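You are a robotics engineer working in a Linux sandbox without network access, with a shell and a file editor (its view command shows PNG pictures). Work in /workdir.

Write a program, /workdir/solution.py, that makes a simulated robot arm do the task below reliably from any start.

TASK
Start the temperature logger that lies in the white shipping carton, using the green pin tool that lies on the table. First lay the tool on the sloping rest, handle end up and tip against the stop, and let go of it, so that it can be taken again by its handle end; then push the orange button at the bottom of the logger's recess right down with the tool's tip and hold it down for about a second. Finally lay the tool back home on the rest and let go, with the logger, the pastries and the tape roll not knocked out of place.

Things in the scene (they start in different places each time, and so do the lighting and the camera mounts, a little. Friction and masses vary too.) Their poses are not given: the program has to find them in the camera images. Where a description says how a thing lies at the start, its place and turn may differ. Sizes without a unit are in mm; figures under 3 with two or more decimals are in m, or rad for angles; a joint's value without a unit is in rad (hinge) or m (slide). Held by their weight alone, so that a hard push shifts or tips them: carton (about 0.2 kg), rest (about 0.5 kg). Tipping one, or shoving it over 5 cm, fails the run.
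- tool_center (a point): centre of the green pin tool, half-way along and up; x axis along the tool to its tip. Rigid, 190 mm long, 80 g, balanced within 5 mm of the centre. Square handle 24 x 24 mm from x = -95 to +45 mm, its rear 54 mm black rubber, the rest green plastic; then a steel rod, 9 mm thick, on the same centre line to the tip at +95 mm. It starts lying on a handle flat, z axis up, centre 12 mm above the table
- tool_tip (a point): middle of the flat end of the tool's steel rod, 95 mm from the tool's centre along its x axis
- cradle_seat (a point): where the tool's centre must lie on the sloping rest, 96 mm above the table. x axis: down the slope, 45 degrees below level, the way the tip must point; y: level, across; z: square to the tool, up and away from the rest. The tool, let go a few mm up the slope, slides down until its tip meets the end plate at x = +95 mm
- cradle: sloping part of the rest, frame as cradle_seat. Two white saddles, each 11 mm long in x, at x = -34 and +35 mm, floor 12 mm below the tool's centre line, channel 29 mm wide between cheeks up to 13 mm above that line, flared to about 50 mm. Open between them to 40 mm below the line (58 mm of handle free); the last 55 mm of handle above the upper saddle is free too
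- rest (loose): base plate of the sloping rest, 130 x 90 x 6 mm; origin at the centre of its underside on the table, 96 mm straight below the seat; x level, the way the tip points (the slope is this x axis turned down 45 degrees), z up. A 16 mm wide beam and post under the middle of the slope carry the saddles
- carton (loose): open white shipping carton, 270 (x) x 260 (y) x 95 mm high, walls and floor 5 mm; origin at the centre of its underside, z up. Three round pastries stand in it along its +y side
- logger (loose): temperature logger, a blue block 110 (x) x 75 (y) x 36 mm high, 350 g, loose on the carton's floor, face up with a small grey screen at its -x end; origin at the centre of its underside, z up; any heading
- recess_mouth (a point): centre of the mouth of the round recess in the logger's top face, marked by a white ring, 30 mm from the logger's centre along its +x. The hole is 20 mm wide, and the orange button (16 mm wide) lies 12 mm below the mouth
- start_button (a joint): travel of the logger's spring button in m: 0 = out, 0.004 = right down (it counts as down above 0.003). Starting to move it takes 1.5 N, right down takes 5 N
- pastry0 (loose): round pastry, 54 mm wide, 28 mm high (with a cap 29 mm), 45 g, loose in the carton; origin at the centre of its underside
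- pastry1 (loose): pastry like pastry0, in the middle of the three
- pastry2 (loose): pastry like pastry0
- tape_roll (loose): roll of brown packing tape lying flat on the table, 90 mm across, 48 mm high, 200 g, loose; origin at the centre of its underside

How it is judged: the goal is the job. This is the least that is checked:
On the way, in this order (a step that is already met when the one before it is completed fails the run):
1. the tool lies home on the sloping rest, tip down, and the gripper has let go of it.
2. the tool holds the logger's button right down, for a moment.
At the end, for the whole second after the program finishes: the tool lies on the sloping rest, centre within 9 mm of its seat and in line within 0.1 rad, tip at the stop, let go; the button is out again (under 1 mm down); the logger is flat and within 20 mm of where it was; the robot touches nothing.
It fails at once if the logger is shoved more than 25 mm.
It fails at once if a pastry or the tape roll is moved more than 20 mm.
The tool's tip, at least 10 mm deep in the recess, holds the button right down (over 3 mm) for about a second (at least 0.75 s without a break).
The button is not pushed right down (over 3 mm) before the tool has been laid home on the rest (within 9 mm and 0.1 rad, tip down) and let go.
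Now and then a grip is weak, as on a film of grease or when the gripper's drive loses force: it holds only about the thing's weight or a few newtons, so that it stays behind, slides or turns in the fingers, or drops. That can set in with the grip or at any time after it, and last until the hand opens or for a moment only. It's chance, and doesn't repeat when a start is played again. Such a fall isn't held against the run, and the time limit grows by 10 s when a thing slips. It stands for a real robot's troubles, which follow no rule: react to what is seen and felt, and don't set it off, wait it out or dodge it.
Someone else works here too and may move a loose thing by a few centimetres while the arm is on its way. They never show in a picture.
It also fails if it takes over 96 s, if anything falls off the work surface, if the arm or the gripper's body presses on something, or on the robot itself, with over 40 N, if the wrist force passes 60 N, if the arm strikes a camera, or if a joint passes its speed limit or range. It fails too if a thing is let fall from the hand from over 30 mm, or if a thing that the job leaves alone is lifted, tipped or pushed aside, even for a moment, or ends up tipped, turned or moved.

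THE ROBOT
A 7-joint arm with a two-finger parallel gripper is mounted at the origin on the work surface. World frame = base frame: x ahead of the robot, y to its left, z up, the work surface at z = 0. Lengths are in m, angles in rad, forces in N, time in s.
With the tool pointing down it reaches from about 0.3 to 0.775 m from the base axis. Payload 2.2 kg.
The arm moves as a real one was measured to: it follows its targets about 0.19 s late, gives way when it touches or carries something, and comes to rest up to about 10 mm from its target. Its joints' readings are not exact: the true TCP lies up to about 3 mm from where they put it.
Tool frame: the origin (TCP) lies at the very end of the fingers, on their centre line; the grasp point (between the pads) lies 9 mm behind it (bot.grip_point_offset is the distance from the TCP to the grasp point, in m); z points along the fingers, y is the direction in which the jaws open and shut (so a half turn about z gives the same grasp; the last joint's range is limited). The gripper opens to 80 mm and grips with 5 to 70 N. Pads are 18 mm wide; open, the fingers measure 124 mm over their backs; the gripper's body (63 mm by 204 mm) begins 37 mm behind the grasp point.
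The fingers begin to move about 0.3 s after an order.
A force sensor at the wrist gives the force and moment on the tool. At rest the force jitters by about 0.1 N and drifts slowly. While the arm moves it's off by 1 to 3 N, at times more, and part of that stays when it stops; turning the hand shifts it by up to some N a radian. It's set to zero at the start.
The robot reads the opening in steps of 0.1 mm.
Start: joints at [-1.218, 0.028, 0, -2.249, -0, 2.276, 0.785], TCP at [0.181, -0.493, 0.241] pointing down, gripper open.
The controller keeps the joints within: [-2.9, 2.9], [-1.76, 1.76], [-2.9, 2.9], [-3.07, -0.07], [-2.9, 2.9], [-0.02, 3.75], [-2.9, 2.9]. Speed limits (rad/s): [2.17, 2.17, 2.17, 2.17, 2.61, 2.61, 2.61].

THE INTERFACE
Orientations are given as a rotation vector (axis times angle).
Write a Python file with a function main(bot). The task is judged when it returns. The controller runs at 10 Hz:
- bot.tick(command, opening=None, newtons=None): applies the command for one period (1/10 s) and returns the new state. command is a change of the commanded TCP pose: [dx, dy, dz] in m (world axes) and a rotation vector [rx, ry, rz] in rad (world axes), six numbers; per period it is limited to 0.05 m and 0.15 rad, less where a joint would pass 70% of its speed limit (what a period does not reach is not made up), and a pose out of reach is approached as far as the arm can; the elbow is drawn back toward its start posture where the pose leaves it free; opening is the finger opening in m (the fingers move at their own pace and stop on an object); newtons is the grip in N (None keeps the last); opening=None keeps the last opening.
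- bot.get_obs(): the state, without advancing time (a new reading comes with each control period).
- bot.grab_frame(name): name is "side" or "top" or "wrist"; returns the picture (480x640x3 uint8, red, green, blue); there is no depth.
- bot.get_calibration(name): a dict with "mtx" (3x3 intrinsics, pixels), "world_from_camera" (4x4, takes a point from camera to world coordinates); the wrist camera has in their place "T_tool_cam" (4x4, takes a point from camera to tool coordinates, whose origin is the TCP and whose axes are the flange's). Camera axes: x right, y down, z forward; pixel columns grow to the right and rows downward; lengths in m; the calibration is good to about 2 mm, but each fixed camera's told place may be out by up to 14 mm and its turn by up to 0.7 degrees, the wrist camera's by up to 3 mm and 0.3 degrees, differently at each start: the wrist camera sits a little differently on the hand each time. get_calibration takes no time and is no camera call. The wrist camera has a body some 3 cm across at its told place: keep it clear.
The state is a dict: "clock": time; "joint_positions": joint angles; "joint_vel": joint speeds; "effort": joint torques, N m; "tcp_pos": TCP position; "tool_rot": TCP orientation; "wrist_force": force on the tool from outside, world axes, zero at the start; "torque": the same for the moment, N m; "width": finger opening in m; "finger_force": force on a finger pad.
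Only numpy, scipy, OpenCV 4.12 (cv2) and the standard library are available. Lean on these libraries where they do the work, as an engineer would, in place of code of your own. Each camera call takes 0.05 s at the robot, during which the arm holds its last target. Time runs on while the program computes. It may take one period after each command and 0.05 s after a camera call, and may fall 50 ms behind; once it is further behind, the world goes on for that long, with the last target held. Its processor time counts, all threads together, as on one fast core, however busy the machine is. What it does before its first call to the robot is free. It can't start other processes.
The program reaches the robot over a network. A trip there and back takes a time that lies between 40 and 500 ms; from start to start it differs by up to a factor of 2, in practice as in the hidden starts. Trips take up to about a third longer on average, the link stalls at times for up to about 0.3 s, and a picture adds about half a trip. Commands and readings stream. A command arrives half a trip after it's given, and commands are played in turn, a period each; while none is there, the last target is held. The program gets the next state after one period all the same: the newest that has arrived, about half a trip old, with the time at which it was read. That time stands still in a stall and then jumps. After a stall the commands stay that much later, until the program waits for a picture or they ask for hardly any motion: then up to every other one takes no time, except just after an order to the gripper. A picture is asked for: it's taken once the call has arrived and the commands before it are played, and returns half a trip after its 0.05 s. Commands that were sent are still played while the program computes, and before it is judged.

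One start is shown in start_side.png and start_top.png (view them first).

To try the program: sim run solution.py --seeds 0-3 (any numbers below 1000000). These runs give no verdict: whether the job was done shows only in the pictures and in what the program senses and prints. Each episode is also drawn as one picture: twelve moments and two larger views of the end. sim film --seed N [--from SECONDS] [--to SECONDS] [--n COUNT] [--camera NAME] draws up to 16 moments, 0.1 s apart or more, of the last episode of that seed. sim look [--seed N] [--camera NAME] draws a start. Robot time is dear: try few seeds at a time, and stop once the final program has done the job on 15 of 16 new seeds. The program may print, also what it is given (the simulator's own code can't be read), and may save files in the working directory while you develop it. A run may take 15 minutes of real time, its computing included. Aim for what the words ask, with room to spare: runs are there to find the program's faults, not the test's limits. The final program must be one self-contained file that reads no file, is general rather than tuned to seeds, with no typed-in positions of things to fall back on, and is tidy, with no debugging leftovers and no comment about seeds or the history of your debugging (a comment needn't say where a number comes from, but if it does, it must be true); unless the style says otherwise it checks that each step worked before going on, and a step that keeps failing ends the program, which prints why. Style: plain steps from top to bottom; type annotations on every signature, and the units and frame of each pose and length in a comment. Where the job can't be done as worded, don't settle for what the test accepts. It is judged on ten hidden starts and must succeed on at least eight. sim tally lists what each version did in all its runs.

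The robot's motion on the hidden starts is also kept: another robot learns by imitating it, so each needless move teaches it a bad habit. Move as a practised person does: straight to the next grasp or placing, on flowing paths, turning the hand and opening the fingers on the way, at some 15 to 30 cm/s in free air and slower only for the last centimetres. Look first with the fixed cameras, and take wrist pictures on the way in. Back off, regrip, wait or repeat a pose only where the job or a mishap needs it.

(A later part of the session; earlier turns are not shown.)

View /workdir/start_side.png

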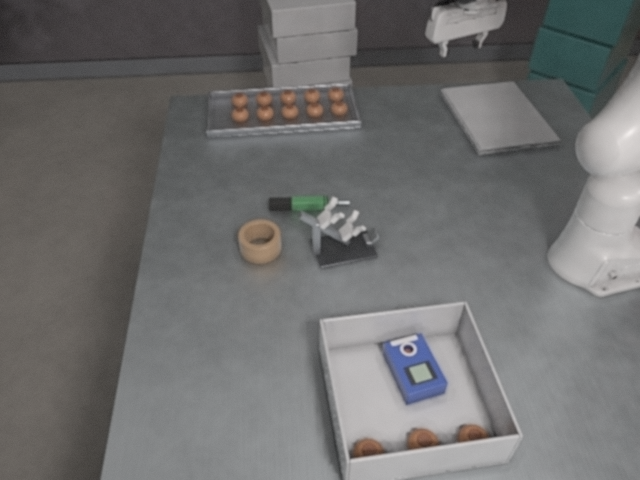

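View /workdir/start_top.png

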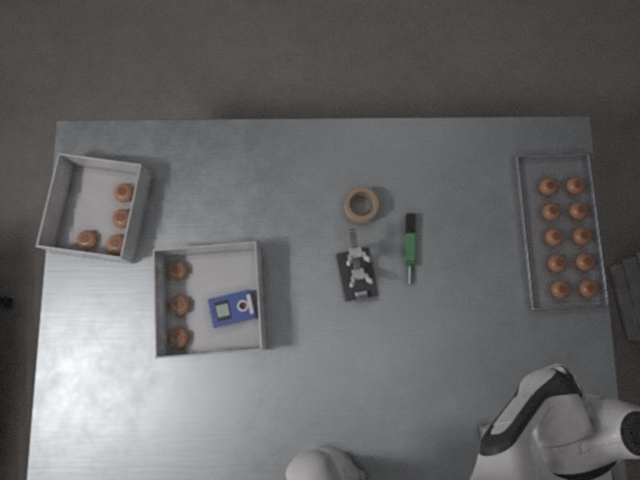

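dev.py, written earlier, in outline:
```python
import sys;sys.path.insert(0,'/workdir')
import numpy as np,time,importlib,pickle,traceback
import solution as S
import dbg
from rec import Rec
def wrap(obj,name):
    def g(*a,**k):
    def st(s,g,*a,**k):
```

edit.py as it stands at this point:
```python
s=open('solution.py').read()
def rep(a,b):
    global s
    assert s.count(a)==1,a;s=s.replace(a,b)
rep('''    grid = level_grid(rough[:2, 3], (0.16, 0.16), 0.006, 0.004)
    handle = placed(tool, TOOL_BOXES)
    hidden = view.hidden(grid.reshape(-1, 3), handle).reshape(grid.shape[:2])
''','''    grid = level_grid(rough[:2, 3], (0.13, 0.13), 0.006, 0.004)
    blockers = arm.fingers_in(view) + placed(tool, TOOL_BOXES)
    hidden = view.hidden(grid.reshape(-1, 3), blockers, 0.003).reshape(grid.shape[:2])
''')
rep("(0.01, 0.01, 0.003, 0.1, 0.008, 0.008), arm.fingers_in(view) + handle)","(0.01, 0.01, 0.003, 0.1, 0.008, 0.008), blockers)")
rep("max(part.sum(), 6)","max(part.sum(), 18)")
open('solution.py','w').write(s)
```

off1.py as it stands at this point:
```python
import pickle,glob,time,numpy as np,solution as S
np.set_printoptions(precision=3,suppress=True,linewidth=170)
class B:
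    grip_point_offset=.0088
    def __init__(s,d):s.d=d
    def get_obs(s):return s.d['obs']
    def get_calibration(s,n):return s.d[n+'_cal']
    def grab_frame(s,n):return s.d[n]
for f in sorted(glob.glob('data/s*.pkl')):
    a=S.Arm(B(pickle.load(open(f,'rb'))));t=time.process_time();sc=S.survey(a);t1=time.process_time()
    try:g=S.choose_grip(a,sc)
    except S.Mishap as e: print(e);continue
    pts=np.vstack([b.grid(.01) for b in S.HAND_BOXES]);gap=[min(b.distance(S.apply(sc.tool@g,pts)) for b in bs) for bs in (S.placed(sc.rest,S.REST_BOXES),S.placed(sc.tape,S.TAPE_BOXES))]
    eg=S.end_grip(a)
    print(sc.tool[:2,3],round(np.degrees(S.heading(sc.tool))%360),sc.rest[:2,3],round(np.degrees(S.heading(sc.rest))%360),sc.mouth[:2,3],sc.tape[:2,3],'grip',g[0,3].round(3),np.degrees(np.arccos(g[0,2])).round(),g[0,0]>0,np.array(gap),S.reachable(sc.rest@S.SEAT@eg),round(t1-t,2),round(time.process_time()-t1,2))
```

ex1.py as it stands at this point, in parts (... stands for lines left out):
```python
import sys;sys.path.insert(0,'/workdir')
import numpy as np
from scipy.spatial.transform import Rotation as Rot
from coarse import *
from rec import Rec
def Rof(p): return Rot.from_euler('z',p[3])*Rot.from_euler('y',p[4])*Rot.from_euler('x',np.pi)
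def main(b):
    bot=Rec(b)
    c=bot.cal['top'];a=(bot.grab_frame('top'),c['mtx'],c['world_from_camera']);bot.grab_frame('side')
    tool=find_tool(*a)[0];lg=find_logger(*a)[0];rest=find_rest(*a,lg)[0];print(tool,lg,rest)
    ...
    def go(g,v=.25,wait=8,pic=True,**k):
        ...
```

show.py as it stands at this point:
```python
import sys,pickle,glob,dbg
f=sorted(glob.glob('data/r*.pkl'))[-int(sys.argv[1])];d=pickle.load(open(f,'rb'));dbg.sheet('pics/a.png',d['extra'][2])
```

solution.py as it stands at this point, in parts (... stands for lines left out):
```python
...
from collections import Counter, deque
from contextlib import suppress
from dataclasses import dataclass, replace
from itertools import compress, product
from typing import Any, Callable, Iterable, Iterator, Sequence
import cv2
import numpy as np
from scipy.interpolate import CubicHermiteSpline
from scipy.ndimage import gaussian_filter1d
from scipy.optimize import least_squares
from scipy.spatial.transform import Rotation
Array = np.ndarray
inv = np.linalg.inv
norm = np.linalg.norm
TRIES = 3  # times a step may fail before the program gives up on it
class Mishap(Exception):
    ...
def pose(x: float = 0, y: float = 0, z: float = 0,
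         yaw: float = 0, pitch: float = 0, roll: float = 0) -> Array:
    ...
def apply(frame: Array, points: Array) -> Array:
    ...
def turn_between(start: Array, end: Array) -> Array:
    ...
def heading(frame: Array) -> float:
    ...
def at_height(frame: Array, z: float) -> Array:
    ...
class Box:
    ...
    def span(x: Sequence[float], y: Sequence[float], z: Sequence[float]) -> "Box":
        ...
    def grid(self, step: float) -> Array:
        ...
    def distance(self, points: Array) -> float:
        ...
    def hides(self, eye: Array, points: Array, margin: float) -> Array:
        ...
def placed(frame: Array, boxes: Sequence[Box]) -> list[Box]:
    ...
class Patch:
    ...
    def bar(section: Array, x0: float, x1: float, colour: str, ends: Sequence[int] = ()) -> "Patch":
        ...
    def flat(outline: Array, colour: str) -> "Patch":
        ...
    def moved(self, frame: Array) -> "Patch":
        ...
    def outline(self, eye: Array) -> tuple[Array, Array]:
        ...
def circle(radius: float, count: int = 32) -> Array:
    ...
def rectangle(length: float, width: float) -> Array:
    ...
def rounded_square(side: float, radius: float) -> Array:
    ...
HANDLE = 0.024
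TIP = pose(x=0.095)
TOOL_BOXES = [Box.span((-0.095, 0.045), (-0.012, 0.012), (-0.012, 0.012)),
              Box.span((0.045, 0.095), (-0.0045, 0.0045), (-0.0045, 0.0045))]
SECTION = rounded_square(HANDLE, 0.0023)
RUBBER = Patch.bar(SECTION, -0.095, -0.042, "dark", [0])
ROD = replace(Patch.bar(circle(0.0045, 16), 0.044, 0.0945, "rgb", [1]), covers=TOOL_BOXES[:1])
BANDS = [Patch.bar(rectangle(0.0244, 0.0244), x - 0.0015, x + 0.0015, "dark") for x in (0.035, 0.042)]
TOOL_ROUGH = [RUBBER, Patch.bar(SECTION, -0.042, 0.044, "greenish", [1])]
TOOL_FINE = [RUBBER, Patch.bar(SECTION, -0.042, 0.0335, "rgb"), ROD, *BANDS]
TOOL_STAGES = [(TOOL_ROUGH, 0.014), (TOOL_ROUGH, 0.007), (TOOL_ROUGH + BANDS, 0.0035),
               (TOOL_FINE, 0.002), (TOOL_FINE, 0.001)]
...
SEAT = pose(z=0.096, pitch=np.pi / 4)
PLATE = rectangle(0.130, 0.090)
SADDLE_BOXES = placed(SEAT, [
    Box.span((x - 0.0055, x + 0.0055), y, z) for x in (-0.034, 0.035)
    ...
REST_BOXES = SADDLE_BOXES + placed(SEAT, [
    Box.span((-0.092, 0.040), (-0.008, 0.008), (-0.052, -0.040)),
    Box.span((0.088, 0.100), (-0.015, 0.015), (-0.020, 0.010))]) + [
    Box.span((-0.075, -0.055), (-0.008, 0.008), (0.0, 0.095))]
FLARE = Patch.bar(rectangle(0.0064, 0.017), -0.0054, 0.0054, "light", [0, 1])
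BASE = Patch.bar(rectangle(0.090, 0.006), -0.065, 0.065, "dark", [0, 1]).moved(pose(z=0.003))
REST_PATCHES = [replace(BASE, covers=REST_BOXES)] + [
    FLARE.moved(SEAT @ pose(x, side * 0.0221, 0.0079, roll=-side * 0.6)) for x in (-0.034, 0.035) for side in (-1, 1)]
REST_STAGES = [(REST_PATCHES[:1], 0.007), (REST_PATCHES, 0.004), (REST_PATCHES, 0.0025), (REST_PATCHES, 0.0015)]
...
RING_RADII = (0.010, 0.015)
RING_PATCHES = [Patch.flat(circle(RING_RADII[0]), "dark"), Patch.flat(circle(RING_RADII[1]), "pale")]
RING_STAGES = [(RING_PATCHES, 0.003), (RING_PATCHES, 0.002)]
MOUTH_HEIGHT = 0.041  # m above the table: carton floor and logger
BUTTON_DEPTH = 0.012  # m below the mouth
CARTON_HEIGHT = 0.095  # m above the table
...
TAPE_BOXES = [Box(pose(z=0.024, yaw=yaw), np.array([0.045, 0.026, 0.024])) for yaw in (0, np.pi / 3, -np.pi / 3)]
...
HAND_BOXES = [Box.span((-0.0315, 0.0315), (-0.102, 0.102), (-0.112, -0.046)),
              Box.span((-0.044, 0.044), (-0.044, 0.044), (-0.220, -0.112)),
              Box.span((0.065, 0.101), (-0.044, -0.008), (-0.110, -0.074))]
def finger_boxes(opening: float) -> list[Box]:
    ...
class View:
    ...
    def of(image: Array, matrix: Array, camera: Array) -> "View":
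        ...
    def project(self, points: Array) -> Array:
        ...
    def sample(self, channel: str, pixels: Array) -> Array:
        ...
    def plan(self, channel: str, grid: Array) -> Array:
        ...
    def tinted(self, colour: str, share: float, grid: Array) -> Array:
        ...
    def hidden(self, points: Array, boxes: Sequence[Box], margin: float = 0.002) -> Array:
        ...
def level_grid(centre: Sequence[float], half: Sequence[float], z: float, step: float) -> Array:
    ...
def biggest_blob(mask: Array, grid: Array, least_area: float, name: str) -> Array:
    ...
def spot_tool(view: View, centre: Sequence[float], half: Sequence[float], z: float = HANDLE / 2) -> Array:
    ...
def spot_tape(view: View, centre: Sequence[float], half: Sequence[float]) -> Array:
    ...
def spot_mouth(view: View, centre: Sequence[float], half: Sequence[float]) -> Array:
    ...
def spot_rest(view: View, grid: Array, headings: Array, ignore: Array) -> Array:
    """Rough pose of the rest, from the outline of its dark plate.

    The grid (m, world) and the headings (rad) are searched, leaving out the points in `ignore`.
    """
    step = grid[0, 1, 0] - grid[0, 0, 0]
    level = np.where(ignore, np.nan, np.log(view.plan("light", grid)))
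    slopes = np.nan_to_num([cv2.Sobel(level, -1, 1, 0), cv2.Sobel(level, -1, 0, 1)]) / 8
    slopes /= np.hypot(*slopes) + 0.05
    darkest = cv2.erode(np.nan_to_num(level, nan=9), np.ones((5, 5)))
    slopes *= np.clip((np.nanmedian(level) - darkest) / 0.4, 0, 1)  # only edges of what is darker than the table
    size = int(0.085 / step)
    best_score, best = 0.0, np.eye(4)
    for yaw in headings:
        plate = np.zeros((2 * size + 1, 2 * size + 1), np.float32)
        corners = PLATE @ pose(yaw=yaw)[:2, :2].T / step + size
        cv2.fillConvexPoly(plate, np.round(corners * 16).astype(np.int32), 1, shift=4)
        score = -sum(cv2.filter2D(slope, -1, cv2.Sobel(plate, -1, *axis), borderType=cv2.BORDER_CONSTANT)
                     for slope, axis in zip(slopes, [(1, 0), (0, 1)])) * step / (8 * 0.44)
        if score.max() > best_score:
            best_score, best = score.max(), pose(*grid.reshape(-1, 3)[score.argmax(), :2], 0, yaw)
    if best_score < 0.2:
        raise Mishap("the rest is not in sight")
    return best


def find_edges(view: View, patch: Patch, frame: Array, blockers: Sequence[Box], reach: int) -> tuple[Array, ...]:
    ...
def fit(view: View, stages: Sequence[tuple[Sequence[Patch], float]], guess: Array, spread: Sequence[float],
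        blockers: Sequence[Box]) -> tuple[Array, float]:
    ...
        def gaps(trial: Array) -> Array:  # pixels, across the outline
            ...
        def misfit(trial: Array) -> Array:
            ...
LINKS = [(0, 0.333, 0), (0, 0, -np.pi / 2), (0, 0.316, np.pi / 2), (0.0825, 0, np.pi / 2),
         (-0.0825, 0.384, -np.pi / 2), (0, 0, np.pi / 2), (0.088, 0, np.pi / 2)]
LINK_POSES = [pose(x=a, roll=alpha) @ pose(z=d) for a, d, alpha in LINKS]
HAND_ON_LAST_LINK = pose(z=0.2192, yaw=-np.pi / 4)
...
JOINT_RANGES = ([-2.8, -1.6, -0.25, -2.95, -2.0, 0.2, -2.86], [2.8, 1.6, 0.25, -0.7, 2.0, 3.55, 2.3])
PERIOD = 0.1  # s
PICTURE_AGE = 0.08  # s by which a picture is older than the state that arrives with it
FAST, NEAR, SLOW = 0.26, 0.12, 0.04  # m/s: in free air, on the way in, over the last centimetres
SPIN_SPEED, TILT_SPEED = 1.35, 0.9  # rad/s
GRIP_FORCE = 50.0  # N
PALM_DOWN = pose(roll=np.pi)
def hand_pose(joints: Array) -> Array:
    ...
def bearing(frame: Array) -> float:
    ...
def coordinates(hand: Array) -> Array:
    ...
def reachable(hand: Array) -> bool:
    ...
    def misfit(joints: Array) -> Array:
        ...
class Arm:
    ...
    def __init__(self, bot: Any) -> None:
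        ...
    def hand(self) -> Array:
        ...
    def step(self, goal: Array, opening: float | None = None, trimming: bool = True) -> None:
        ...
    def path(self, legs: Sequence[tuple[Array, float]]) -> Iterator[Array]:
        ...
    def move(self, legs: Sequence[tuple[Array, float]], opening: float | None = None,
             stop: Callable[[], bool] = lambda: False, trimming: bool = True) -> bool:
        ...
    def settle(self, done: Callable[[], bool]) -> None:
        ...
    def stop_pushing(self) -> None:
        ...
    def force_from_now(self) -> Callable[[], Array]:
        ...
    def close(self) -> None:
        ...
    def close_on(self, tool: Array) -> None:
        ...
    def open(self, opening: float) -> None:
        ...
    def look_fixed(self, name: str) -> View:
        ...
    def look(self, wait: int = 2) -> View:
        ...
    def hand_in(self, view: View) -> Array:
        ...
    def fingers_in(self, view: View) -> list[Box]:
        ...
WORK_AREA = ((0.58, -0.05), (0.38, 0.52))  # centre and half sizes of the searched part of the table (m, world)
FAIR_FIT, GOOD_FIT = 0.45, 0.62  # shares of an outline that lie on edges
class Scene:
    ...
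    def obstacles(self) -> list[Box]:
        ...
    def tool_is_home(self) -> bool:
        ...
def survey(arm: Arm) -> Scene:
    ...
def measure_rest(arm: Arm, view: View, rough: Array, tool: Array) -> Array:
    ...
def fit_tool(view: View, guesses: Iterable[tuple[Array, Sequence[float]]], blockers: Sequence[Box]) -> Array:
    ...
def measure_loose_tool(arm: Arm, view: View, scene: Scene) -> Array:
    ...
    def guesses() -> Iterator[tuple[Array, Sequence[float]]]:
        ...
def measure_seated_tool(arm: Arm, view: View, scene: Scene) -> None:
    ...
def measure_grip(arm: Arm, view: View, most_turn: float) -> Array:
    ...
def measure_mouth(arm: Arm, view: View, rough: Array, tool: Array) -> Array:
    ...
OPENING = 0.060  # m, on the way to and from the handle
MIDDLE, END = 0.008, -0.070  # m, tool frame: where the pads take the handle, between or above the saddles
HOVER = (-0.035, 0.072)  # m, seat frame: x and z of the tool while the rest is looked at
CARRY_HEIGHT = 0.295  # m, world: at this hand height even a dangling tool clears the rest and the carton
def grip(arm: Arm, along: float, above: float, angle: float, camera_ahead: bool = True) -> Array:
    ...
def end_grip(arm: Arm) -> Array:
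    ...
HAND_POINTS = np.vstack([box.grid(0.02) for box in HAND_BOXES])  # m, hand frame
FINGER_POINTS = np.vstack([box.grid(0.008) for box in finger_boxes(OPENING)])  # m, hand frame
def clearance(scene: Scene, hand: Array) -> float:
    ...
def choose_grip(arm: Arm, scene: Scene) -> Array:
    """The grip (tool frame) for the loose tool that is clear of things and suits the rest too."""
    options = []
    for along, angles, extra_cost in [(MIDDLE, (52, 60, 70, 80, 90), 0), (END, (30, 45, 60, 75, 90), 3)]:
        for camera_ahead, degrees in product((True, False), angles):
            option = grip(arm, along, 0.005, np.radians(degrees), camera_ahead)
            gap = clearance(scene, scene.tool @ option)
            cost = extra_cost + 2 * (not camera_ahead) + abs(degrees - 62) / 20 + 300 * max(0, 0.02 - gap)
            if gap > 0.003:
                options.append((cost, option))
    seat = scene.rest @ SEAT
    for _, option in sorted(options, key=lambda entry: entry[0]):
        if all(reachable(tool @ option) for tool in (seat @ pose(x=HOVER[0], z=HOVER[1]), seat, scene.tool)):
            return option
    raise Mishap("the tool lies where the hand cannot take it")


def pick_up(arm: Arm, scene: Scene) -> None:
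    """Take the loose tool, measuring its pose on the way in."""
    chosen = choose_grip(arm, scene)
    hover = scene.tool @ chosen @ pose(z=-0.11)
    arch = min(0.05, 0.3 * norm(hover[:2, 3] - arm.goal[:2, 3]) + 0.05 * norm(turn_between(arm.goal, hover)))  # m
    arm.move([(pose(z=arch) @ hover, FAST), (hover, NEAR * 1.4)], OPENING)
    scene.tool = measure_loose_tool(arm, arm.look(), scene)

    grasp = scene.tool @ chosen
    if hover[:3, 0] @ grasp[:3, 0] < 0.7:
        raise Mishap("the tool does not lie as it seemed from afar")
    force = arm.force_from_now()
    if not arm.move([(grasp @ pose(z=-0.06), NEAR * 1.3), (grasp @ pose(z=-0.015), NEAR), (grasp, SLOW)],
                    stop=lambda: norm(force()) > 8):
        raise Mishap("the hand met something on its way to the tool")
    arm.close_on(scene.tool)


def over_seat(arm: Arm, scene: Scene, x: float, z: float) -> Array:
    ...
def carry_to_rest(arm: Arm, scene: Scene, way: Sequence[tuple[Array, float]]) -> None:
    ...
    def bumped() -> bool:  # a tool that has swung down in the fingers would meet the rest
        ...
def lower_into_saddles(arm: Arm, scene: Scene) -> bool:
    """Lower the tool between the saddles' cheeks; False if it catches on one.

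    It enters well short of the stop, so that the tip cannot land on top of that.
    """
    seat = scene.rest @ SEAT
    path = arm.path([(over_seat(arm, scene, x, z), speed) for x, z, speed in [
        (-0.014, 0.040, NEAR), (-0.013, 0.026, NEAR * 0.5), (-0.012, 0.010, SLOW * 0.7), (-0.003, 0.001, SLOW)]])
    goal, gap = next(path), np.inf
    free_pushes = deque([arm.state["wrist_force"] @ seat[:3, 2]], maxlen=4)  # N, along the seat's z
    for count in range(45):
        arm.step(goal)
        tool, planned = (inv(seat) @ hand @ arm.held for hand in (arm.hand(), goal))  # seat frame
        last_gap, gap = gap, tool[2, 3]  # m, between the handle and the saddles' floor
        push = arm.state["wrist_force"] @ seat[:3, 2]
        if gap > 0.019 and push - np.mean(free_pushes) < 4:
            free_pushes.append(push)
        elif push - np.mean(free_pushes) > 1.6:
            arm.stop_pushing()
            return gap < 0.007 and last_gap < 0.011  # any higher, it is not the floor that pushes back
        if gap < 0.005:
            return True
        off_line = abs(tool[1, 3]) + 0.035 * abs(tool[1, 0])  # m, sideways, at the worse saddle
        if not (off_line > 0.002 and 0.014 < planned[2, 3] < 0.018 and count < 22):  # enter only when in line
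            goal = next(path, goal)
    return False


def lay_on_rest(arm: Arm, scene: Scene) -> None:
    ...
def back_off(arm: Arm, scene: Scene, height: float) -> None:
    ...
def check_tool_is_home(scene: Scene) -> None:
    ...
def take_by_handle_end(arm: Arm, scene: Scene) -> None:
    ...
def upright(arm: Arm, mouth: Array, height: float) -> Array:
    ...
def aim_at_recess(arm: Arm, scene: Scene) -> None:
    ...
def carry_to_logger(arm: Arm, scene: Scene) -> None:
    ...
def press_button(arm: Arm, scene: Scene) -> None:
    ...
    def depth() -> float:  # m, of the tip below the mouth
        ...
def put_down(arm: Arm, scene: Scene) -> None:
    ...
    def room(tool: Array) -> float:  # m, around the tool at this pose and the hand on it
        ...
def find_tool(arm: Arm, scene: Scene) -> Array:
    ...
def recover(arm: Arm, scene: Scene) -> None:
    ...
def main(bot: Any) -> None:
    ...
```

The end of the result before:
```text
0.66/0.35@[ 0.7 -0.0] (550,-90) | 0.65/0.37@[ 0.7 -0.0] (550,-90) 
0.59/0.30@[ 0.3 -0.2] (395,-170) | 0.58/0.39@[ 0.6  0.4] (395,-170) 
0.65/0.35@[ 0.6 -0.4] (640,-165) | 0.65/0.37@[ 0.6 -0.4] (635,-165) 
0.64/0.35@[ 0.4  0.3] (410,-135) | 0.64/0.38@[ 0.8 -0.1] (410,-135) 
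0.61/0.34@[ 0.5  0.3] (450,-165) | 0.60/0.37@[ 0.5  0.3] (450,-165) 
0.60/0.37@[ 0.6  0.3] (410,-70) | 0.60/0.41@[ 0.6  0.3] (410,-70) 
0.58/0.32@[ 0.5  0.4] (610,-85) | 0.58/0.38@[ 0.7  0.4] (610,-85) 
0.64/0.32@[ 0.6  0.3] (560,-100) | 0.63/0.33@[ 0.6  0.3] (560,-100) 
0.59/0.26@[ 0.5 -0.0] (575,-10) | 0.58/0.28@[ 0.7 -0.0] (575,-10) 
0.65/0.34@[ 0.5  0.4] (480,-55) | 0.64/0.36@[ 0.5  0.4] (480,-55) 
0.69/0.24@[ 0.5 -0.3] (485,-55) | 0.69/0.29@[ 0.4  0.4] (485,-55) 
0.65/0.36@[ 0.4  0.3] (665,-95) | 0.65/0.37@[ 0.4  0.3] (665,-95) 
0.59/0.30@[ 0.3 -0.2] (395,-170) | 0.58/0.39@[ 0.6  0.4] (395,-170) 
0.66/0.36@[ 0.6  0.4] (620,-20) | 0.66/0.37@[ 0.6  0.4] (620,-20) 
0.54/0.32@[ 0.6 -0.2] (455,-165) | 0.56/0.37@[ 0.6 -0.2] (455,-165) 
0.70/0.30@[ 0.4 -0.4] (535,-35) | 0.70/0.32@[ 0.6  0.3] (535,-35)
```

```bash
cd /workdir && sed -i 's/np.clip((np.nanmedian(level) - darkest)/np.clip((np.nanpercentile(level, 75) - darkest)/' solution.py && cat > inj.py <<'E'
import sys;sys.path.insert(0,'/workdir')
import dev,solution as S
def run(b,event,nth,delay,kind):
    class W:
        grip_point_offset=b.grip_point_offset;n=0;over=False
        def __getattr__(s,k):return getattr(b,k)
        def tick(s,c,opening=None,newtons=None):
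            seen=[1 for _,m in dev.CUR['bot'].extra if m==event]
            if len(seen)>=nth and not s.over:
                s.n+=1
                if s.n>delay:
                    if s.n==delay+1:print('   INJECT',kind)
                    if opening:s.over=True
                    elif kind=='weak':newtons=5
                    elif s.n<delay+3:opening=.032
                    else:opening=0.;s.over=True
            return b.tick(c,opening=opening,newtons=newtons)
    dev.main(W())
E
for c in "a carry_to_logger 1 2 weak" "b carry_to_rest 1 9 drop" "c carry_to_rest 2 20 drop"; do set -- $c; printf "import sys;sys.path.insert(0,'/workdir')\nimport inj\ndef main(b):inj.run(b,'$2',$3,$4,'$5')\n" > inj_$1.py; done
sim run inj_a.py --seeds 12 > oa.txt; sim run inj_b.py --seeds 13 > ob.txt; sim run inj_c.py --seeds 14 > oc.txt; cat oa.txt ob.txt oc.txt | grep -v -e 'fit ' -e ' open '
```

```text
seed 12: ran (36.22 s, 0.88 s of it while the program computed)
  peaks (forces smoothed over 0.04 s; joint_speed as a share of its limit): {'wrist_N': 7.47, 'joint_speed': 0.58}
  printed:
    0.0 pick_up
      6.1 close_on err [ 4.2  0.4 -2.4] [-0.4 -0.   0.6] F [-0.2  0.   0.5] w 0.023738000000000002 ff 49.6 q [-0.47  1.24 -0.13 -0.85 -0.18  1.66  0.2 ]
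    6.1 carry_to_rest
    8.6 lay_on_rest
       held [16.9  0.9 -0.9] -60.0 tip [-68.1  -0.7  38.3]
    9.0 lower_into_saddles
       seat offset [-4.5  0.5  4.7]
    12.0 back_off
    16.0 take_by_handle_end
      18.1 close_on err [-2.8  0.9 -2. ] [ 0.2  0.8 -0. ] F [-1.5  0.4  1.2] w 0.023452 ff 49.8 q [-0.27  0.89  0.1  -1.15 -0.2   1.8  -2.65]
       held [-64.7  -0.8  -5.4] 30.9 tip [ 86.5   2.1 134.3]
    19.0 carry_to_logger
       INJECT weak
       held [-66.8  -0.7  -3.9] 28.1 tip [ 79.6  -1.2 140.9]
    23.1 press_button
       held [-67.3  -0.4  -3.3] 28.2 tip [ 79.6  -1.2 141.5]
    26.7 carry_to_rest
    29.9 lay_on_rest
       held [-65.3  -0.4  -3.6] 32.9 tip [ 90.2  -1.6 132.6]
    30.5 lower_into_saddles
       seat offset [-2.1 -0.   2.8]
    33.4 back_off
    done at 34.8 s: the logger is started and the tool lies home on the rest
    /workdir/data/r1799219662.9.pkl
seed 12 drawn, picture: /workdir/pics/film_31_12.png
1 run
seed 13: ran (42.6 s, 0.98 s of it while the program computed)
  peaks (forces smoothed over 0.04 s; joint_speed as a share of its limit): {'wrist_N': 8.57, 'joint_speed': 0.56}; upsets: ['pin_tool was moved 32 mm at 1.9 s']
  printed:
    0.0 pick_up
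      7.0 close_on err [ 1.6 -2.1 -1.7] [0.  0.2 0.2] F [ 0.9 -0.4 -0.7] w 0.023738000000000002 ff 49.8 q [-0.71  1.03  0.   -1.23 -0.16  1.76 -2.59]
    7.0 carry_to_rest
       INJECT drop
      !! 8.8 carry_to_rest: the tool slipped out of the fingers
    mishap at 8.8 s: the tool slipped out of the fingers
    8.8 recover
    10.6 find_tool
    11.0 pick_up
      15.6 close_on err [ 2.6 -3.7 -3.4] [-0.1  0.7 -0. ] F [ 1.1 -0.2 -0.3] w 0.023595 ff 49.8 q [-0.67  0.95  0.08 -1.4   0.19  1.88 -1.97]
    15.6 carry_to_rest
    18.1 lay_on_rest
       held [16.6  0.2 -1.2] 59.8 tip [68.4 -0.2 38.5]
    18.6 lower_into_saddles
       seat offset [-2.9  1.1  2.8]
    21.8 back_off
    23.9 take_by_handle_end
      25.9 close_on err [-2.6  1.2  0.9] [ 0.3 -0.4 -0.4] F [1.1 0.5 0.5] w 0.023452 ff 49.7 q [-0.18  0.54  0.02 -1.76 -0.08  2.03 -2.47]
       held [-63.1   1.2 -10.1] 29.5 tip [ 86.5   3.6 132.6]
    26.8 carry_to_logger
       held [-63.8   1.2 -10.2] 29.2 tip [ 86.3   3.5 133.6]
    30.4 press_button
       held [-63.1   1.1 -10.1] 29.6 tip [ 86.8   3.5 132.5]
    33.8 carry_to_rest
    36.6 lay_on_rest
       held [-62.9   0.8 -10.4] 29.4 tip [ 86.5   3.8 132.4]
    37.1 lower_into_saddles
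       seat offset [-5.   0.2  4.8]
    39.8 back_off
    done at 41.1 s: the logger is started and the tool lies home on the rest
    /workdir/data/r1799219685.0.pkl
seed 13 drawn, picture: /workdir/pics/film_32_13.png
1 run
seed 14: ran (48.34 s, 2.08 s of it while the program computed)
  peaks (forces smoothed over 0.04 s; joint_speed as a share of its limit): {'wrist_N': 9.43, 'joint_speed': 0.71}
  printed:
    0.0 pick_up
      7.6 close_on err [0.1 3.  1. ] [ 0.7 -0.2 -0.5] F [-0.7  0.3  0.5] w 0.023738000000000002 ff 49.3 q [-0.52  0.76  0.08 -1.81 -0.52  1.96 -2.71]
    7.6 carry_to_rest
    9.9 lay_on_rest
       held [16.4 -0.7 -4.7] 49.6 tip [62.9 -2.3 47.3]
    10.4 lower_into_saddles
       seat offset [-4.3  0.8  3. ]
    13.8 back_off
    15.4 take_by_handle_end
      17.6 close_on err [-1.2  0.7  0.3] [ 0.  -0.7 -0. ] F [-0.   0.4  0.3] w 0.023452 ff 49.9 q [-0.31  0.25  0.02 -2.22 -0.1   2.2  -2.51]
       held [-61.8   0.4  -6.5] 29.1 tip [ 82.    1.2 133.9]
    18.7 carry_to_logger
       held [-62.5   0.7  -5.4] 29.7 tip [ 82.7   0.9 134.2]
    22.7 press_button
       held [-64.7   1.1  -4.3] 29.5 tip [ 82.2   1.2 136.9]
    26.2 carry_to_rest
       INJECT drop
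      !! 29.1 carry_to_rest: the tool slipped out of the fingers
    mishap at 29.1 s: the tool slipped out of the fingers
    29.1 recover
    30.0 find_tool
    30.5 pick_up
      38.1 close_on err [-2.1  1.   1.7] [-0.4  0.4 -0.3] F [-0.1  0.   2.4] w 0.023738000000000002 ff 50.0 q [-2.13 -0.61  2.14 -2.83  0.26  3.24  1.04]
    38.1 carry_to_rest
    39.6 lay_on_rest
       held [13.3  0.1 -7.8] -60.5 tip [-75.   -0.4  33.5]
    40.1 lower_into_saddles
       seat offset [-3.9 -2.5  3.6]
    42.7 back_off
    done at 46.9 s: the logger is started and the tool lies home on the rest
    /workdir/data/r1799219712.2.pkl
seed 14 drawn, picture: /workdir/pics/film_33_14.png
1 run
```

View /workdir/pics/film_33_14.png

```bash
cd /workdir && sed -n '/29.1 recover/,$p' oc.txt; python - <<'E'
import pickle,glob,numpy as np,solution as S
np.set_printoptions(precision=2,suppress=True,linewidth=200)
d=pickle.load(open(sorted(glob.glob('data/r*.pkl'))[-1],'rb'))
for l,(g,t) in list(zip(d['log'],d['extra'][1]))[::3]:
    o=l[3]
    if 29<o['clock']:print(round(o['clock'],1),S.coordinates(g),o['joint_positions'],(t[:3]*1e3).round())
E
```

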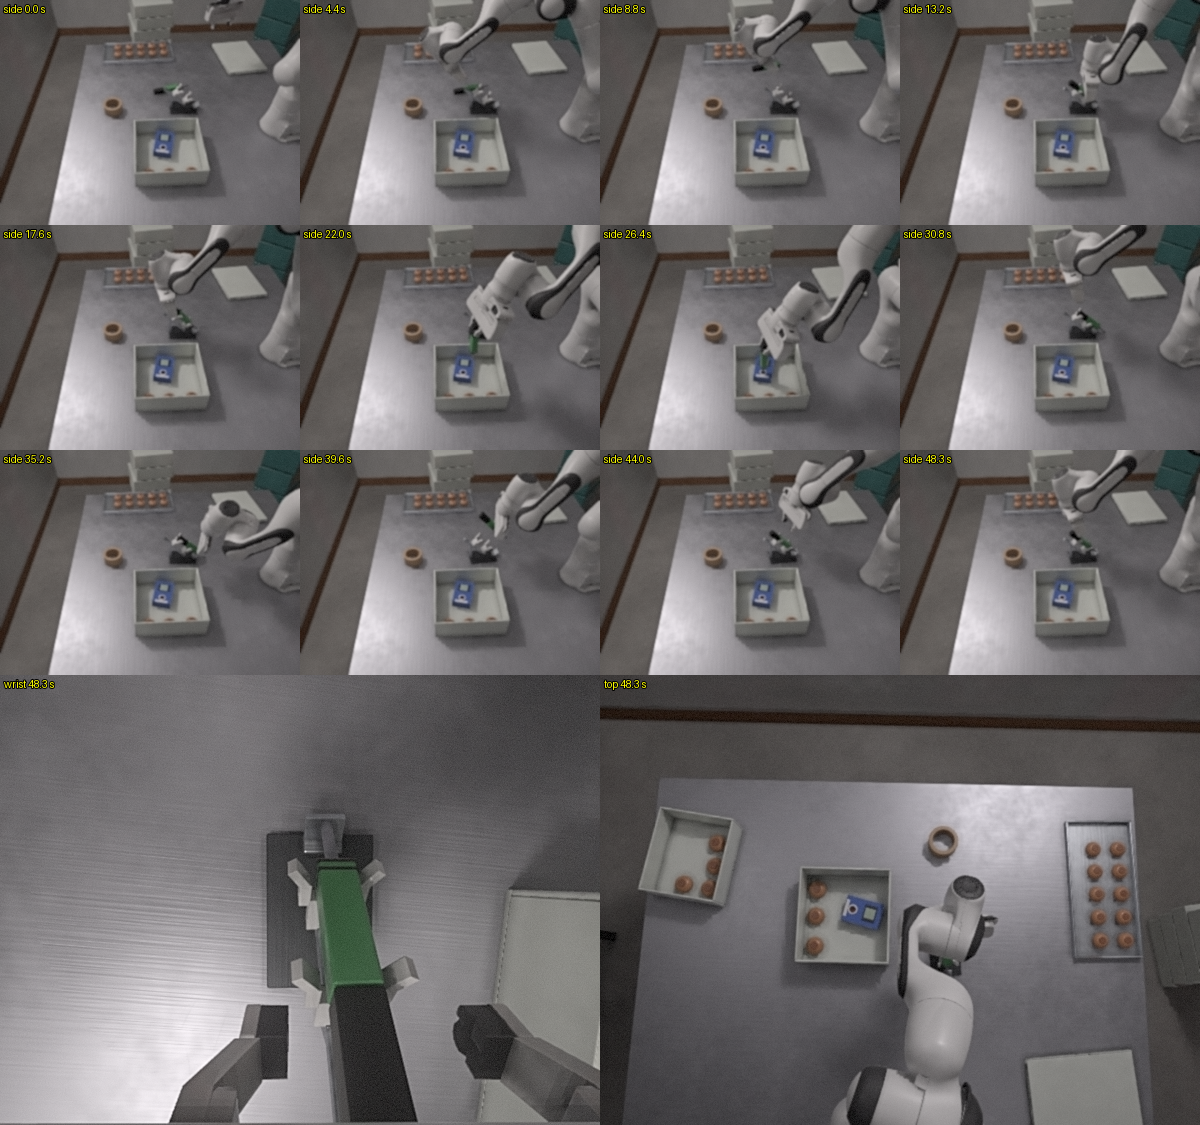

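```text
    29.1 recover
      30.0 open err [-0.7 -2.2 -2.9] [-0.4 -1.   0.1] F [0.1 0.2 0.1] w 0.032747 ff 0.0 q [-0.18  0.06 -0.13 -2.24 -0.06  2.   -2.57]
    30.0 find_tool
       fit tool pos [ 367.8 -139.    12. ] ypr [-169.8    0.     0. ] d [ 0.  -5.8 -0. ] [4.8 0.  0. ] sup 0.31
       fit tool pos [ 391.5 -154.8  131.3] ypr [179.5  42.6  -0.4] d [-11.9   6.5  41.8] [ 1.9 -1.7 -3.1] sup 0.29
       fit tool pos [ 371.4 -139.5   22.7] ypr [-169.    -2.1    4.8] d [-3.5 -5.4  7.7] [ 5.6 -2.1  4.8] sup 0.33
       fit tool pos [ 373.3 -137.4   14.6] ypr [ 6.6 -1.5  1.1] d [ 5.7  7.3 -0.4] [ 1.2 -1.5  1.1] sup 0.28
       fit tool pos [ 370.8 -149.6   66. ] ypr [179.8  41.2  27.1] d [-7.5  1.8 21.7] [-4.3 24.  28.7] sup 0.66
       fit tool pos [ 378.8 -148.5   56.2] ypr [-1.3 13.2 -4.1] d [ 4.6 -1.4 15.1] [-6.1 -3.9 -2.2] sup 0.16
       fit tool pos [ 380.8 -146.3   65.9] ypr [-169.8  -18.     7.9] d [-3.7 -0.6 25.1] [ 5.  -0.9  9.4] sup 0.14
       fit tool pos [ 376.1 -140.9   42.8] ypr [ 13.1 -18.2  -3. ] d [ 6.3  6.5 -2.3] [ 7.7 -1.2 -0.6] sup 0.31
       fit tool pos [ 371.  -149.2   63.2] ypr [179.8  41.3  33.8] d [ 8.7 -1.4 -9.7] [-3.7  1.3 37. ] sup 0.89
       fit tool pos [ 370.  -152.7   77.6] ypr [-5.3 43.4 -6.6] d [-2.3 -2.  -0.1] [-7.3  3.7 -0.1] sup 0.2
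       fit tool pos [ 382.6 -144.    66.1] ypr [-164.8  -37.1   -6.2] d [-15.3  -5.7  -0.3] [8.3 2.5 0.5] sup 0.1
       fit tool pos [ 376.1 -153.9  106.9] ypr [ -1.4 -49.9  -3.1] d [23.  -3.6 20.8] [ -4.  -10.   -7.1] sup 0.3
       fit tool pos [ 369.7 -154.4  103. ] ypr [178.7  58.5  -1.9] d [-1.4  1.1  4.6] [-3.3 -4.4  3.7] sup 0.36
       fit tool pos [ 365.4 -152.8   99.7] ypr [-4.1 57.  -7.1] d [-3.5  0.9 -6.8] [-4.9 -5.7  1. ] sup 0.12
    30.5 pick_up
       fit tool pos [ 359.6 -174.7   11.8] ypr [142.5   0.    0. ] d [-3.5  3.3 -0.2] [-2.5  0.   0. ] sup 0.18
       fit tool pos [ 373.4 -145.3   66.4] ypr [178.3  42.8  35.3] d [-3.9 -2.8  2.9] [-1.8  0.7  2.5] sup 0.82
       fit tool pos [ 358.9 -174.7   10.9] ypr [149.   10.6   0.7] d [-3.4  5.2 -4.1] [ 4.3 10.6  0.7] sup 0.33
       fit tool pos [ 359.3 -175.4   10.5] ypr [-35.   -3.8  -0.2] d [ 4.1 -5.6 -4.5] [ 0.3 -3.8 -0.2] sup 0.31
       fit tool pos [ 364.9 -162.9   33.1] ypr [162.4  28.7  14.7] d [ -0.2   7.7 -10.6] [15.7 12.2  9.5] sup 0.57
       fit tool pos [ 365.  -166.6   28.3] ypr [-38.5   5.3  -9.2] d [  9.7 -10.7 -12.5] [ -3.4 -11.8  -8.2] sup 0.28
       fit tool pos [ 375.2 -159.2   46.4] ypr [139.4  -5.   -0.3] d [-8.3 -1.2  6.1] [-5.6 12.1 -2. ] sup 0.17
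       fit tool pos [ 366.7 -167.6   28.5] ypr [-25.2 -17.7  -8.9] d [  2.9 -10.5 -16.2] [ 9.4 -0.8 -6. ] sup 0.3
       fit tool pos [ 373.4 -145.3   66.3] ypr [178.2  42.8  35.1] d [ 4.5  6.7 -9.2] [23.9  7.1 14.2] sup 0.82
       fit tool pos [ 370.5 -148.2   60. ] ypr [-41.2  38.   -4.3] d [ 11.8 -10.8 -11.2] [-4.8 -1.9 -0.4] sup 0.19
       fit tool pos [ 364.  -140.2   71. ] ypr [138.8 -40.3   5.8] d [ 2.9  8.  -9.2] [-4.7 -0.4  1.8] sup 0.13
       fit tool pos [ 381.  -138.4   80.2] ypr [-17.1 -44.6  -5.7] d [ 6.3  3.2 -0. ] [12.7 -5.8  5.7] sup 0.17
       fit tool pos [ 383.5 -130.2  104.2] ypr [159.2  58.2  13.3] d [-5.6  1.4 -1.1] [ 8.1 -3.9 -0.5] sup 0.08
       fit tool pos [ 377.2 -131.8  106.4] ypr [-59.8  64.2 -32.7] d [-6.2 -6.5  2.6] [-10.    3.  -11.9] sup 0.08
      38.1 close_on err [-2.1  1.   1.7] [-0.4  0.4 -0.3] F [-0.1  0.   2.4] w 0.023738000000000002 ff 50.0 q [-2.13 -0.61  2.14 -2.83  0.26  3.24  1.04]
    38.1 carry_to_rest
    39.6 lay_on_rest
       fit tool pos [ 377.1 -140.8  164.3] ypr [175.   44.3   3.8] d [-1.3  0.   2.4] [-0.2 -0.2 -0.3] sup 0.88
       held [13.3  0.1 -7.8] -60.5 tip [-75.   -0.4  33.5]
       fit rest pos [ 414.  -152.7   -2.3] ypr [-175.1   -0.1   -0.4] d [-3.   1.3 -2.3] [ 0.6 -0.1 -0.4] sup 0.85
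    40.1 lower_into_saddles
       seat offset [-3.9 -2.5  3.6]
      42.7 open err [ 0.4 -0.5 -1. ] [0.4 0.3 0.6] F [ 0.2 -0.2 -0.1] w 0.037752 ff 0.0 q [-0.63  0.19  0.37 -2.69  0.8   3.12 -0.36]
    42.7 back_off
       fit rest pos [ 412.6 -158.7   -0.7] ypr [-176.1   -0.4    0.2] d [-0.6 -0.5 -0.7] [-1.  -0.4  0.2] sup 0.56
       fit tool pos [ 412.1 -155.2   93.8] ypr [-174.1   44.7    1.8] d [ 1.7 -3.1 -0.4] [1.2 0.1 0.3] sup 0.76
    done at 46.9 s: the logger is started and the tool lies home on the rest
    /workdir/data/r1799219712.2.pkl
seed 14 drawn, picture: /workdir/pics/film_33_14.png
1 run
29.2 [ 0.44 -0.15  0.21  3.08 -0.28 -0.  ] [-0.15  0.02 -0.16 -2.24 -0.06  1.98 -2.57] [ 1. -2.  2.]
29.5 [ 0.44 -0.15  0.21  3.08 -0.28 -0.  ] [-0.16  0.06 -0.15 -2.24 -0.06  2.   -2.57] [ 1. -2.  2.]
29.8 [ 0.44 -0.15  0.21  3.08 -0.28 -0.  ] [-0.17  0.06 -0.13 -2.24 -0.06  2.   -2.57] [ 1. -2.  2.]
30.1 [ 0.44 -0.15  0.21  3.08 -0.28 -0.  ] [-0.18  0.06 -0.12 -2.24 -0.06  2.   -2.57] [ 1. -2.  2.]
31.5 [ 0.44 -0.15  0.21  3.03 -0.28 -0.01] [-0.2   0.06 -0.1  -2.24 -0.06  2.01 -2.57] [ 0. -3. -1.]
31.8 [ 0.43 -0.15  0.21  2.69 -0.28 -0.05] [-0.22  0.06 -0.1  -2.25 -0.05  2.02 -2.52] [-1. -4. -2.]
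31.9 [ 0.42 -0.14  0.21  2.3  -0.28 -0.11] [-0.23  0.06 -0.1  -2.26  0.01  2.03 -2.43] [-1. -2. -2.]
32.4 [ 0.41 -0.13  0.21  1.91 -0.28 -0.16] [-0.28 -0.   -0.11 -2.36  0.21  2.12 -2.13] [-2. -2. -1.]
32.7 [ 0.4  -0.13  0.21  1.52 -0.27 -0.21] [-0.3  -0.08 -0.11 -2.48  0.36  2.27 -1.89] [-3. -1. -0.]
33.0 [ 0.39 -0.12  0.2   1.13 -0.27 -0.26] [-0.3  -0.18 -0.09 -2.63  0.49  2.46 -1.63] [-4. -0.  1.]
33.2 [ 0.38 -0.11  0.2   0.74 -0.27 -0.31] [-0.3  -0.28 -0.02 -2.78  0.61  2.7  -1.3 ] [-5.  0.  2.]
33.5 [ 0.37 -0.11  0.2   0.35 -0.27 -0.36] [-0.36 -0.34  0.16 -2.91  0.64  2.92 -0.86] [-6.  0.  3.]
33.9 [ 0.36 -0.1   0.2  -0.04 -0.26 -0.41] [-0.62 -0.42  0.56 -2.98  0.62  3.   -0.31] [-7. -1.  3.]
34.1 [ 0.35 -0.1   0.18 -0.28 -0.26 -0.45] [-0.88 -0.57  0.96 -2.99  0.6   2.91  0.21] [-8. -3.  3.]
34.5 [ 0.35 -0.1   0.15 -0.29 -0.26 -0.45] [-1.05 -0.73  1.23 -2.97  0.59  2.77  0.58] [-8. -6.  4.]
34.8 [ 0.35 -0.1   0.15 -0.29 -0.26 -0.45] [-1.19 -0.73  1.4  -2.96  0.59  2.81  0.68] [-5. -6.  5.]
35.9 [ 0.36 -0.1   0.13 -0.31 -0.27 -0.45] [-1.24 -0.71  1.44 -2.94  0.59  2.82  0.71] [ 0. -1.  1.]
36.2 [ 0.36 -0.12  0.1  -0.33 -0.29 -0.46] [-1.33 -0.7   1.55 -2.92  0.59  2.84  0.78] [ 3.  4. -3.]
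36.5 [ 0.36 -0.14  0.07 -0.34 -0.29 -0.46] [-1.61 -0.67  1.8  -2.87  0.59  2.97  0.85] [ 4.  5. -3.]
36.8 [ 0.37 -0.14  0.06 -0.34 -0.29 -0.46] [-1.89 -0.64  2.02 -2.83  0.53  3.1   0.88] [ 4.  5. -3.]
37.1 [ 0.37 -0.15  0.06 -0.34 -0.29 -0.46] [-2.06 -0.62  2.13 -2.81  0.45  3.17  0.92] [ 4.  5. -3.]
37.4 [ 0.37 -0.15  0.06 -0.34 -0.29 -0.46] [-2.12 -0.61  2.16 -2.81  0.38  3.21  0.96] [ 2.  4. -3.]
37.7 [ 0.37 -0.15  0.06 -0.34 -0.29 -0.46] [-2.13 -0.61  2.16 -2.81  0.32  3.23  1.  ] [-2.  4. -2.]
38.0 [ 0.37 -0.15  0.06 -0.34 -0.29 -0.46] [-2.13 -0.61  2.14 -2.83  0.28  3.24  1.03] [-2.  4. -2.]
38.3 [ 0.37 -0.15  0.06 -0.34 -0.29 -0.46] [-2.12 -0.61  2.13 -2.83  0.24  3.24  1.06] [-3.  4. -1.]
38.6 [ 0.37 -0.15  0.12 -0.34 -0.29 -0.46] [-2.09 -0.6   2.09 -2.84  0.2   3.24  1.09] [-4.  5. -0.]
38.9 [ 0.37 -0.15  0.17 -0.28 -0.28 -0.36] [-1.78 -0.58  1.76 -2.87  0.19  3.09  1.06] [-5.  6. -0.]
39.2 [ 0.38 -0.15  0.17 -0.13 -0.26 -0.11] [-1.39 -0.53  1.31 -2.9   0.19  2.98  0.9 ] [-6.  7. -1.]
39.5 [ 0.38 -0.15  0.16 -0.06 -0.26 -0.01] [-1.04 -0.37  0.84 -2.92  0.29  2.98  0.53] [-8.  7. -4.]
39.8 [ 0.38 -0.15  0.16 -0.06 -0.26 -0.01] [-0.81 -0.22  0.55 -2.9   0.44  2.98  0.25] [-6.  7. -6.]
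40.5 [ 0.39 -0.15  0.15 -0.02 -0.26 -0.  ] [-0.79 -0.17  0.53 -2.87  0.44  2.98  0.23] [-0.  3.  1.]
40.8 [ 0.39 -0.16  0.12  0.07 -0.27  0.  ] [-0.71 -0.13  0.43 -2.84  0.5   2.96  0.06] [ 4. -1.  6.]
41.0 [ 0.4  -0.16  0.1   0.08 -0.27  0.  ] [-0.64 -0.02  0.34 -2.77  0.67  2.96 -0.24] [ 5. -1.  6.]
41.4 [ 0.41 -0.15  0.1   0.08 -0.27  0.  ] [-0.61  0.07  0.31 -2.71  0.71  2.96 -0.31] [ 4. -0.  5.]
41.6 [ 0.41 -0.15  0.09  0.08 -0.27  0.  ] [-0.59  0.11  0.3  -2.7   0.73  3.   -0.31] [ 2. -1.  3.]
41.9 [ 0.41 -0.15  0.08  0.08 -0.27  0.  ] [-0.58  0.15  0.31 -2.7   0.77  3.07 -0.33] [ 0. -2.  1.]
42.2 [ 0.41 -0.15  0.08  0.08 -0.27  0.  ] [-0.59  0.18  0.34 -2.69  0.8   3.12 -0.35] [ 1. -3.  1.]
42.5 [ 0.41 -0.15  0.08  0.08 -0.27  0.  ] [-0.62  0.19  0.36 -2.69  0.8   3.12 -0.36] [ 1. -3.  1.]
42.8 [ 0.41 -0.15  0.08  0.08 -0.27  0.  ] [-0.63  0.19  0.38 -2.69  0.8   3.12 -0.36] [ 1. -3.  1.]
43.1 [ 0.4  -0.16  0.1   0.08 -0.27  0.  ] [-0.65  0.19  0.4  -2.69  0.79  3.12 -0.36] [ 1. -3.  1.]
43.5 [ 0.39 -0.16  0.16  0.1  -0.27  0.  ] [-0.68  0.15  0.4  -2.7   0.75  3.09 -0.34] [-0. -2.  0.]
43.7 [ 0.39 -0.16  0.19  0.36 -0.27  0.  ] [-0.68 -0.03  0.34 -2.73  0.61  2.9  -0.24] [-2. -0. -0.]
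44.0 [ 0.4  -0.16  0.19  0.75 -0.27 -0.  ] [-0.61 -0.19  0.23 -2.73  0.57  2.7  -0.44] [-5.  1. -0.]
44.3 [ 0.41 -0.15  0.2   1.15 -0.27 -0.  ] [-0.54 -0.2   0.12 -2.7   0.56  2.56 -0.82] [-5.  1.  0.]
44.6 [ 0.41 -0.15  0.2   1.55 -0.27 -0.  ] [-0.5  -0.16  0.05 -2.62  0.5   2.41 -1.17] [-4.  1.  0.]
45.0 [ 0.42 -0.15  0.2   1.94 -0.27 -0.  ] [-0.48 -0.1   0.02 -2.52  0.43  2.29 -1.46] [-3. -0.  0.]
45.2 [ 0.42 -0.15  0.2   2.34 -0.26 -0.01] [-0.47 -0.06  0.02 -2.46  0.36  2.2  -1.67] [-2. -1.  0.]
45.5 [ 0.43 -0.15  0.21  2.74 -0.26 -0.01] [-0.45 -0.01  0.02 -2.37  0.26  2.1  -1.94] [-1. -2.  0.]
45.9 [ 0.43 -0.15  0.21  3.11 -0.26 -0.01] [-0.43  0.04  0.03 -2.29  0.14  2.03 -2.24] [-1. -2.  1.]
46.1 [ 0.43 -0.15  0.17  3.23 -0.26 -0.01] [-0.41  0.07  0.06 -2.25  0.03  2.   -2.5 ] [-0. -2.  1.]
46.4 [ 0.43 -0.15  0.16  3.23 -0.26 -0.01] [-0.39  0.1   0.07 -2.25 -0.06  2.01 -2.67] [-0. -3.  2.]
```

```bash
cd /workdir && cat > edit.py <<'E'
s=open('solution.py').read()
def rep(a,b):
    global s
    assert s.count(a)==1,a;s=s.replace(a,b)
rep('''    seat = scene.rest @ SEAT
    for _, option in sorted(options, key=lambda entry: entry[0]):
        if all(reachable(tool @ option) for tool in (seat @ pose(x=HOVER[0], z=HOVER[1]), seat, scene.tool)):
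            return option
''','''    seat = scene.rest @ SEAT
    for _, option in sorted(options, key=lambda entry: entry[0]):
        hands = [seat @ pose(x=HOVER[0], z=HOVER[1]) @ option, seat @ option,
                 scene.tool @ option, scene.tool @ option @ STAND_OFF]
        if all(reachable(hand) for hand in hands):
            return option
''')
rep("hover = scene.tool @ chosen @ pose(z=-0.11)","hover = scene.tool @ chosen @ STAND_OFF")
rep("HOVER = (","STAND_OFF = pose(z=-0.11)  # frame of the grasping hand: the hand while the loose tool is looked at\nHOVER = (")
open('solution.py','w').write(s)
s=open('inj.py').read()
s=s.replace("                    elif s.n<delay+3","                    elif kind=='loose':\n                        newtons=5;opening=.02393\n                        if s.n>delay+9:opening=0.;newtons=50;s.over=True\n                    elif s.n<delay+3")
open('inj.py','w').write(s)
E
python edit.py; python off1.py | cut -c1-150; printf "import sys;sys.path.insert(0,'/workdir')\nimport inj\ndef main(b):inj.run(b,'carry_to_logger',1,1,'loose')\n" > inj_a.py; sim run inj_a.py --seeds 8 > oa.txt; grep -v -e 'fit ' oa.txt
```

```text
[ 0.631 -0.236] 205 [ 0.45  -0.165] 180 [0.542 0.218] [ 0.78  -0.102] grip 0.011 70.0 False [0.034 0.029] True 0.1 0.12
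[ 0.562 -0.311] 98 [ 0.41 -0.07] 195 [0.655 0.2  ] [ 0.74  -0.098] grip 0.012 60.0 False [0.212 0.153] True 0.09 0.1
[ 0.534 -0.226] 170 [ 0.61  -0.085] 185 [0.526 0.209] [ 0.74  -0.186] grip 0.012 60.0 True [0.011 0.082] True 0.09 0.07
[ 0.621 -0.291] 170 [ 0.56 -0.1 ] 175 [0.563 0.156] [ 0.752 -0.166] grip 0.011 70.0 True [0.065 0.031] True 0.09 0.09
[ 0.544 -0.336] 187 [ 0.575 -0.01 ] 170 [0.536 0.209] [ 0.748 -0.15 ] grip 0.012 60.0 True [0.181 0.12 ] True 0.09 0.07
[ 0.488 -0.398] 186 [ 0.48  -0.055] 165 [0.5   0.261] [ 0.748 -0.19 ] grip 0.012 60.0 True [0.198 0.177] True 0.09 0.07
[ 0.49  -0.244] 186 [ 0.485 -0.055] 180 [0.556 0.216] [ 0.704 -0.146] grip 0.012 60.0 True [0.053 0.1  ] True 0.09 0.07
[ 0.517 -0.274] 122 [ 0.665 -0.095] 175 [0.523 0.155] [ 0.88  -0.106] grip 0.012 60.0 True [0.088 0.242] True 0.09 0.07
[ 0.553 -0.301] 206 [ 0.395 -0.17 ] 165 [0.44  0.237] [ 0.712 -0.11 ] grip 0.012 60.0 False [0.028 0.067] True 0.09 0.12
[ 0.482 -0.375] 133 [ 0.62 -0.02] 190 [0.631 0.253] [ 0.744 -0.15 ] grip 0.012 60.0 True [0.24  0.193] True 0.09 0.07
[ 0.551 -0.26 ] 171 [ 0.455 -0.165] 190 [0.562 0.205] [ 0.74 -0.15] grip 0.012 60.0 False [0.02  0.058] True 0.09 0.08
[ 0.375 -0.403] 159 [ 0.535 -0.035] 180 [0.564 0.162] [ 0.7   -0.198] grip 0.012 60.0 True [0.256 0.212] True 0.09 0.07
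seed 8: ran (59.43 s, 1.32 s of it while the program computed)
  peaks (forces smoothed over 0.04 s; joint_speed as a share of its limit): {'wrist_N': 9.03, 'joint_speed': 0.62}; upsets: ['pin_tool was moved 16 mm at 3.0 s']
  printed:
    0.0 pick_up
      6.6 close_on err [-2.   0.6  0.1] [ 0.1 -0.   0.4] F [0.9 0.5 0.4] w 0.023738000000000002 ff 49.7 q [-0.68  0.83  0.18 -1.67  0.13  2.02 -1.92]
    6.6 carry_to_rest
    9.0 lay_on_rest
       held [ 9.3 -2.1 -4.9] 59.9 tip [76.6 -2.6 38.7]
    9.4 lower_into_saddles
       seat offset [-3.  -0.6  4.2]
      12.6 open err [ 0.2 -0.6 -1.6] [-0.1  0.1  0.8] F [-0.1  0.6 -0.1] w 0.030602 ff 0.0 q [-0.2   0.59  0.07 -1.95 -0.08  2.8  -2.28]
    12.6 back_off
    14.4 take_by_handle_end
      16.5 close_on err [-3.9 -0.3  1.9] [ 0.1 -0.3  0.1] F [0.1 1.  0.3] w 0.023452 ff 50.0 q [-0.14  0.98  0.02 -0.99 -0.03  1.7  -2.33]
       held [-62.9  -2.2  -8.3] 24.8 tip [ 73.9  -1.8 139.7]
    17.4 carry_to_logger
       INJECT loose
      !! 20.2 measure_grip: the tool has shifted in the fingers
      !! 20.2 carry_to_logger: the tool has shifted in the fingers
    mishap at 20.2 s: the tool has shifted in the fingers
    20.2 recover
    20.2 put_down
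      27.0 settle err [-0.9 -4.  -4.9] [ 0.1 -0.2 -0.6] F [0.1 1.2 1.1] w 0.023881 ff 12.0 q [-0.46  1.04 -0.04 -1.19  0.03  1.79 -2.37]
      27.7 open err [-1.3  0.7 -1.2] [-0.2  0.2 -0. ] F [0.3 0.8 0.1] w 0.033891000000000004 ff 0.0 q [-0.47  1.06 -0.03 -1.17  0.03  1.79 -2.37]
    28.7 find_tool
    29.3 pick_up
      33.1 close_on err [ 1.1 -0.9 -1.3] [0.1 0.1 0.1] F [ 0.3  0.9 -0. ] w 0.023738000000000002 ff 49.6 q [-0.48  0.85 -0.01 -1.58  0.01  1.91 -2.36]
    33.1 carry_to_rest
    35.6 lay_on_rest
       held [14.6 -2.2 -3.7] 60.3 tip [71.7 -3.1 36.6]
    36.0 lower_into_saddles
       seat offset [-6.4 -0.9  4.4]
      38.4 open err [-0.2 -0.5 -1.4] [-0.1 -0.1 -0.2] F [0.2 1.  0.1] w 0.030745 ff 0.0 q [-0.2   0.59  0.07 -1.97 -0.06  2.82 -2.31]
    38.4 back_off
    40.3 take_by_handle_end
      42.3 close_on err [-3.1 -0.2  0.4] [ 0.1 -0.1  0.2] F [0.1 1.1 0.1] w 0.023452 ff 49.9 q [-0.13  0.97  0.01 -1.   -0.03  1.71 -2.32]
       held [-63.1  -1.7  -8.2] 30.1 tip [ 86.3  -0.8 132.8]
    43.3 carry_to_logger
       held [-63.8  -1.5  -7.9] 30.2 tip [ 86.7  -0.7 133.3]
    47.0 press_button
       held [-63.8  -1.6  -7.9] 30.2 tip [ 86.6  -0.8 133.3]
    50.6 carry_to_rest
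    53.6 lay_on_rest
       held [-63.1  -1.7  -8.2] 30.1 tip [ 86.3  -0.7 132.7]
    54.1 lower_into_saddles
       seat offset [-8.5  0.5  2.6]
      56.5 open err [-1.2  0.5 -2. ] [ 0.1 -0.  -0. ] F [0.  1.  0.2] w 0.030459 ff 0.0 q [-0.1   0.98 -0.05 -0.97  0.03  1.69 -2.36]
    56.5 back_off
    done at 58.0 s: the logger is started and the tool lies home on the rest
    /workdir/data/r1799219776.6.pkl
seed 8 drawn, picture: /workdir/pics/film_34_8.png
1 run
```

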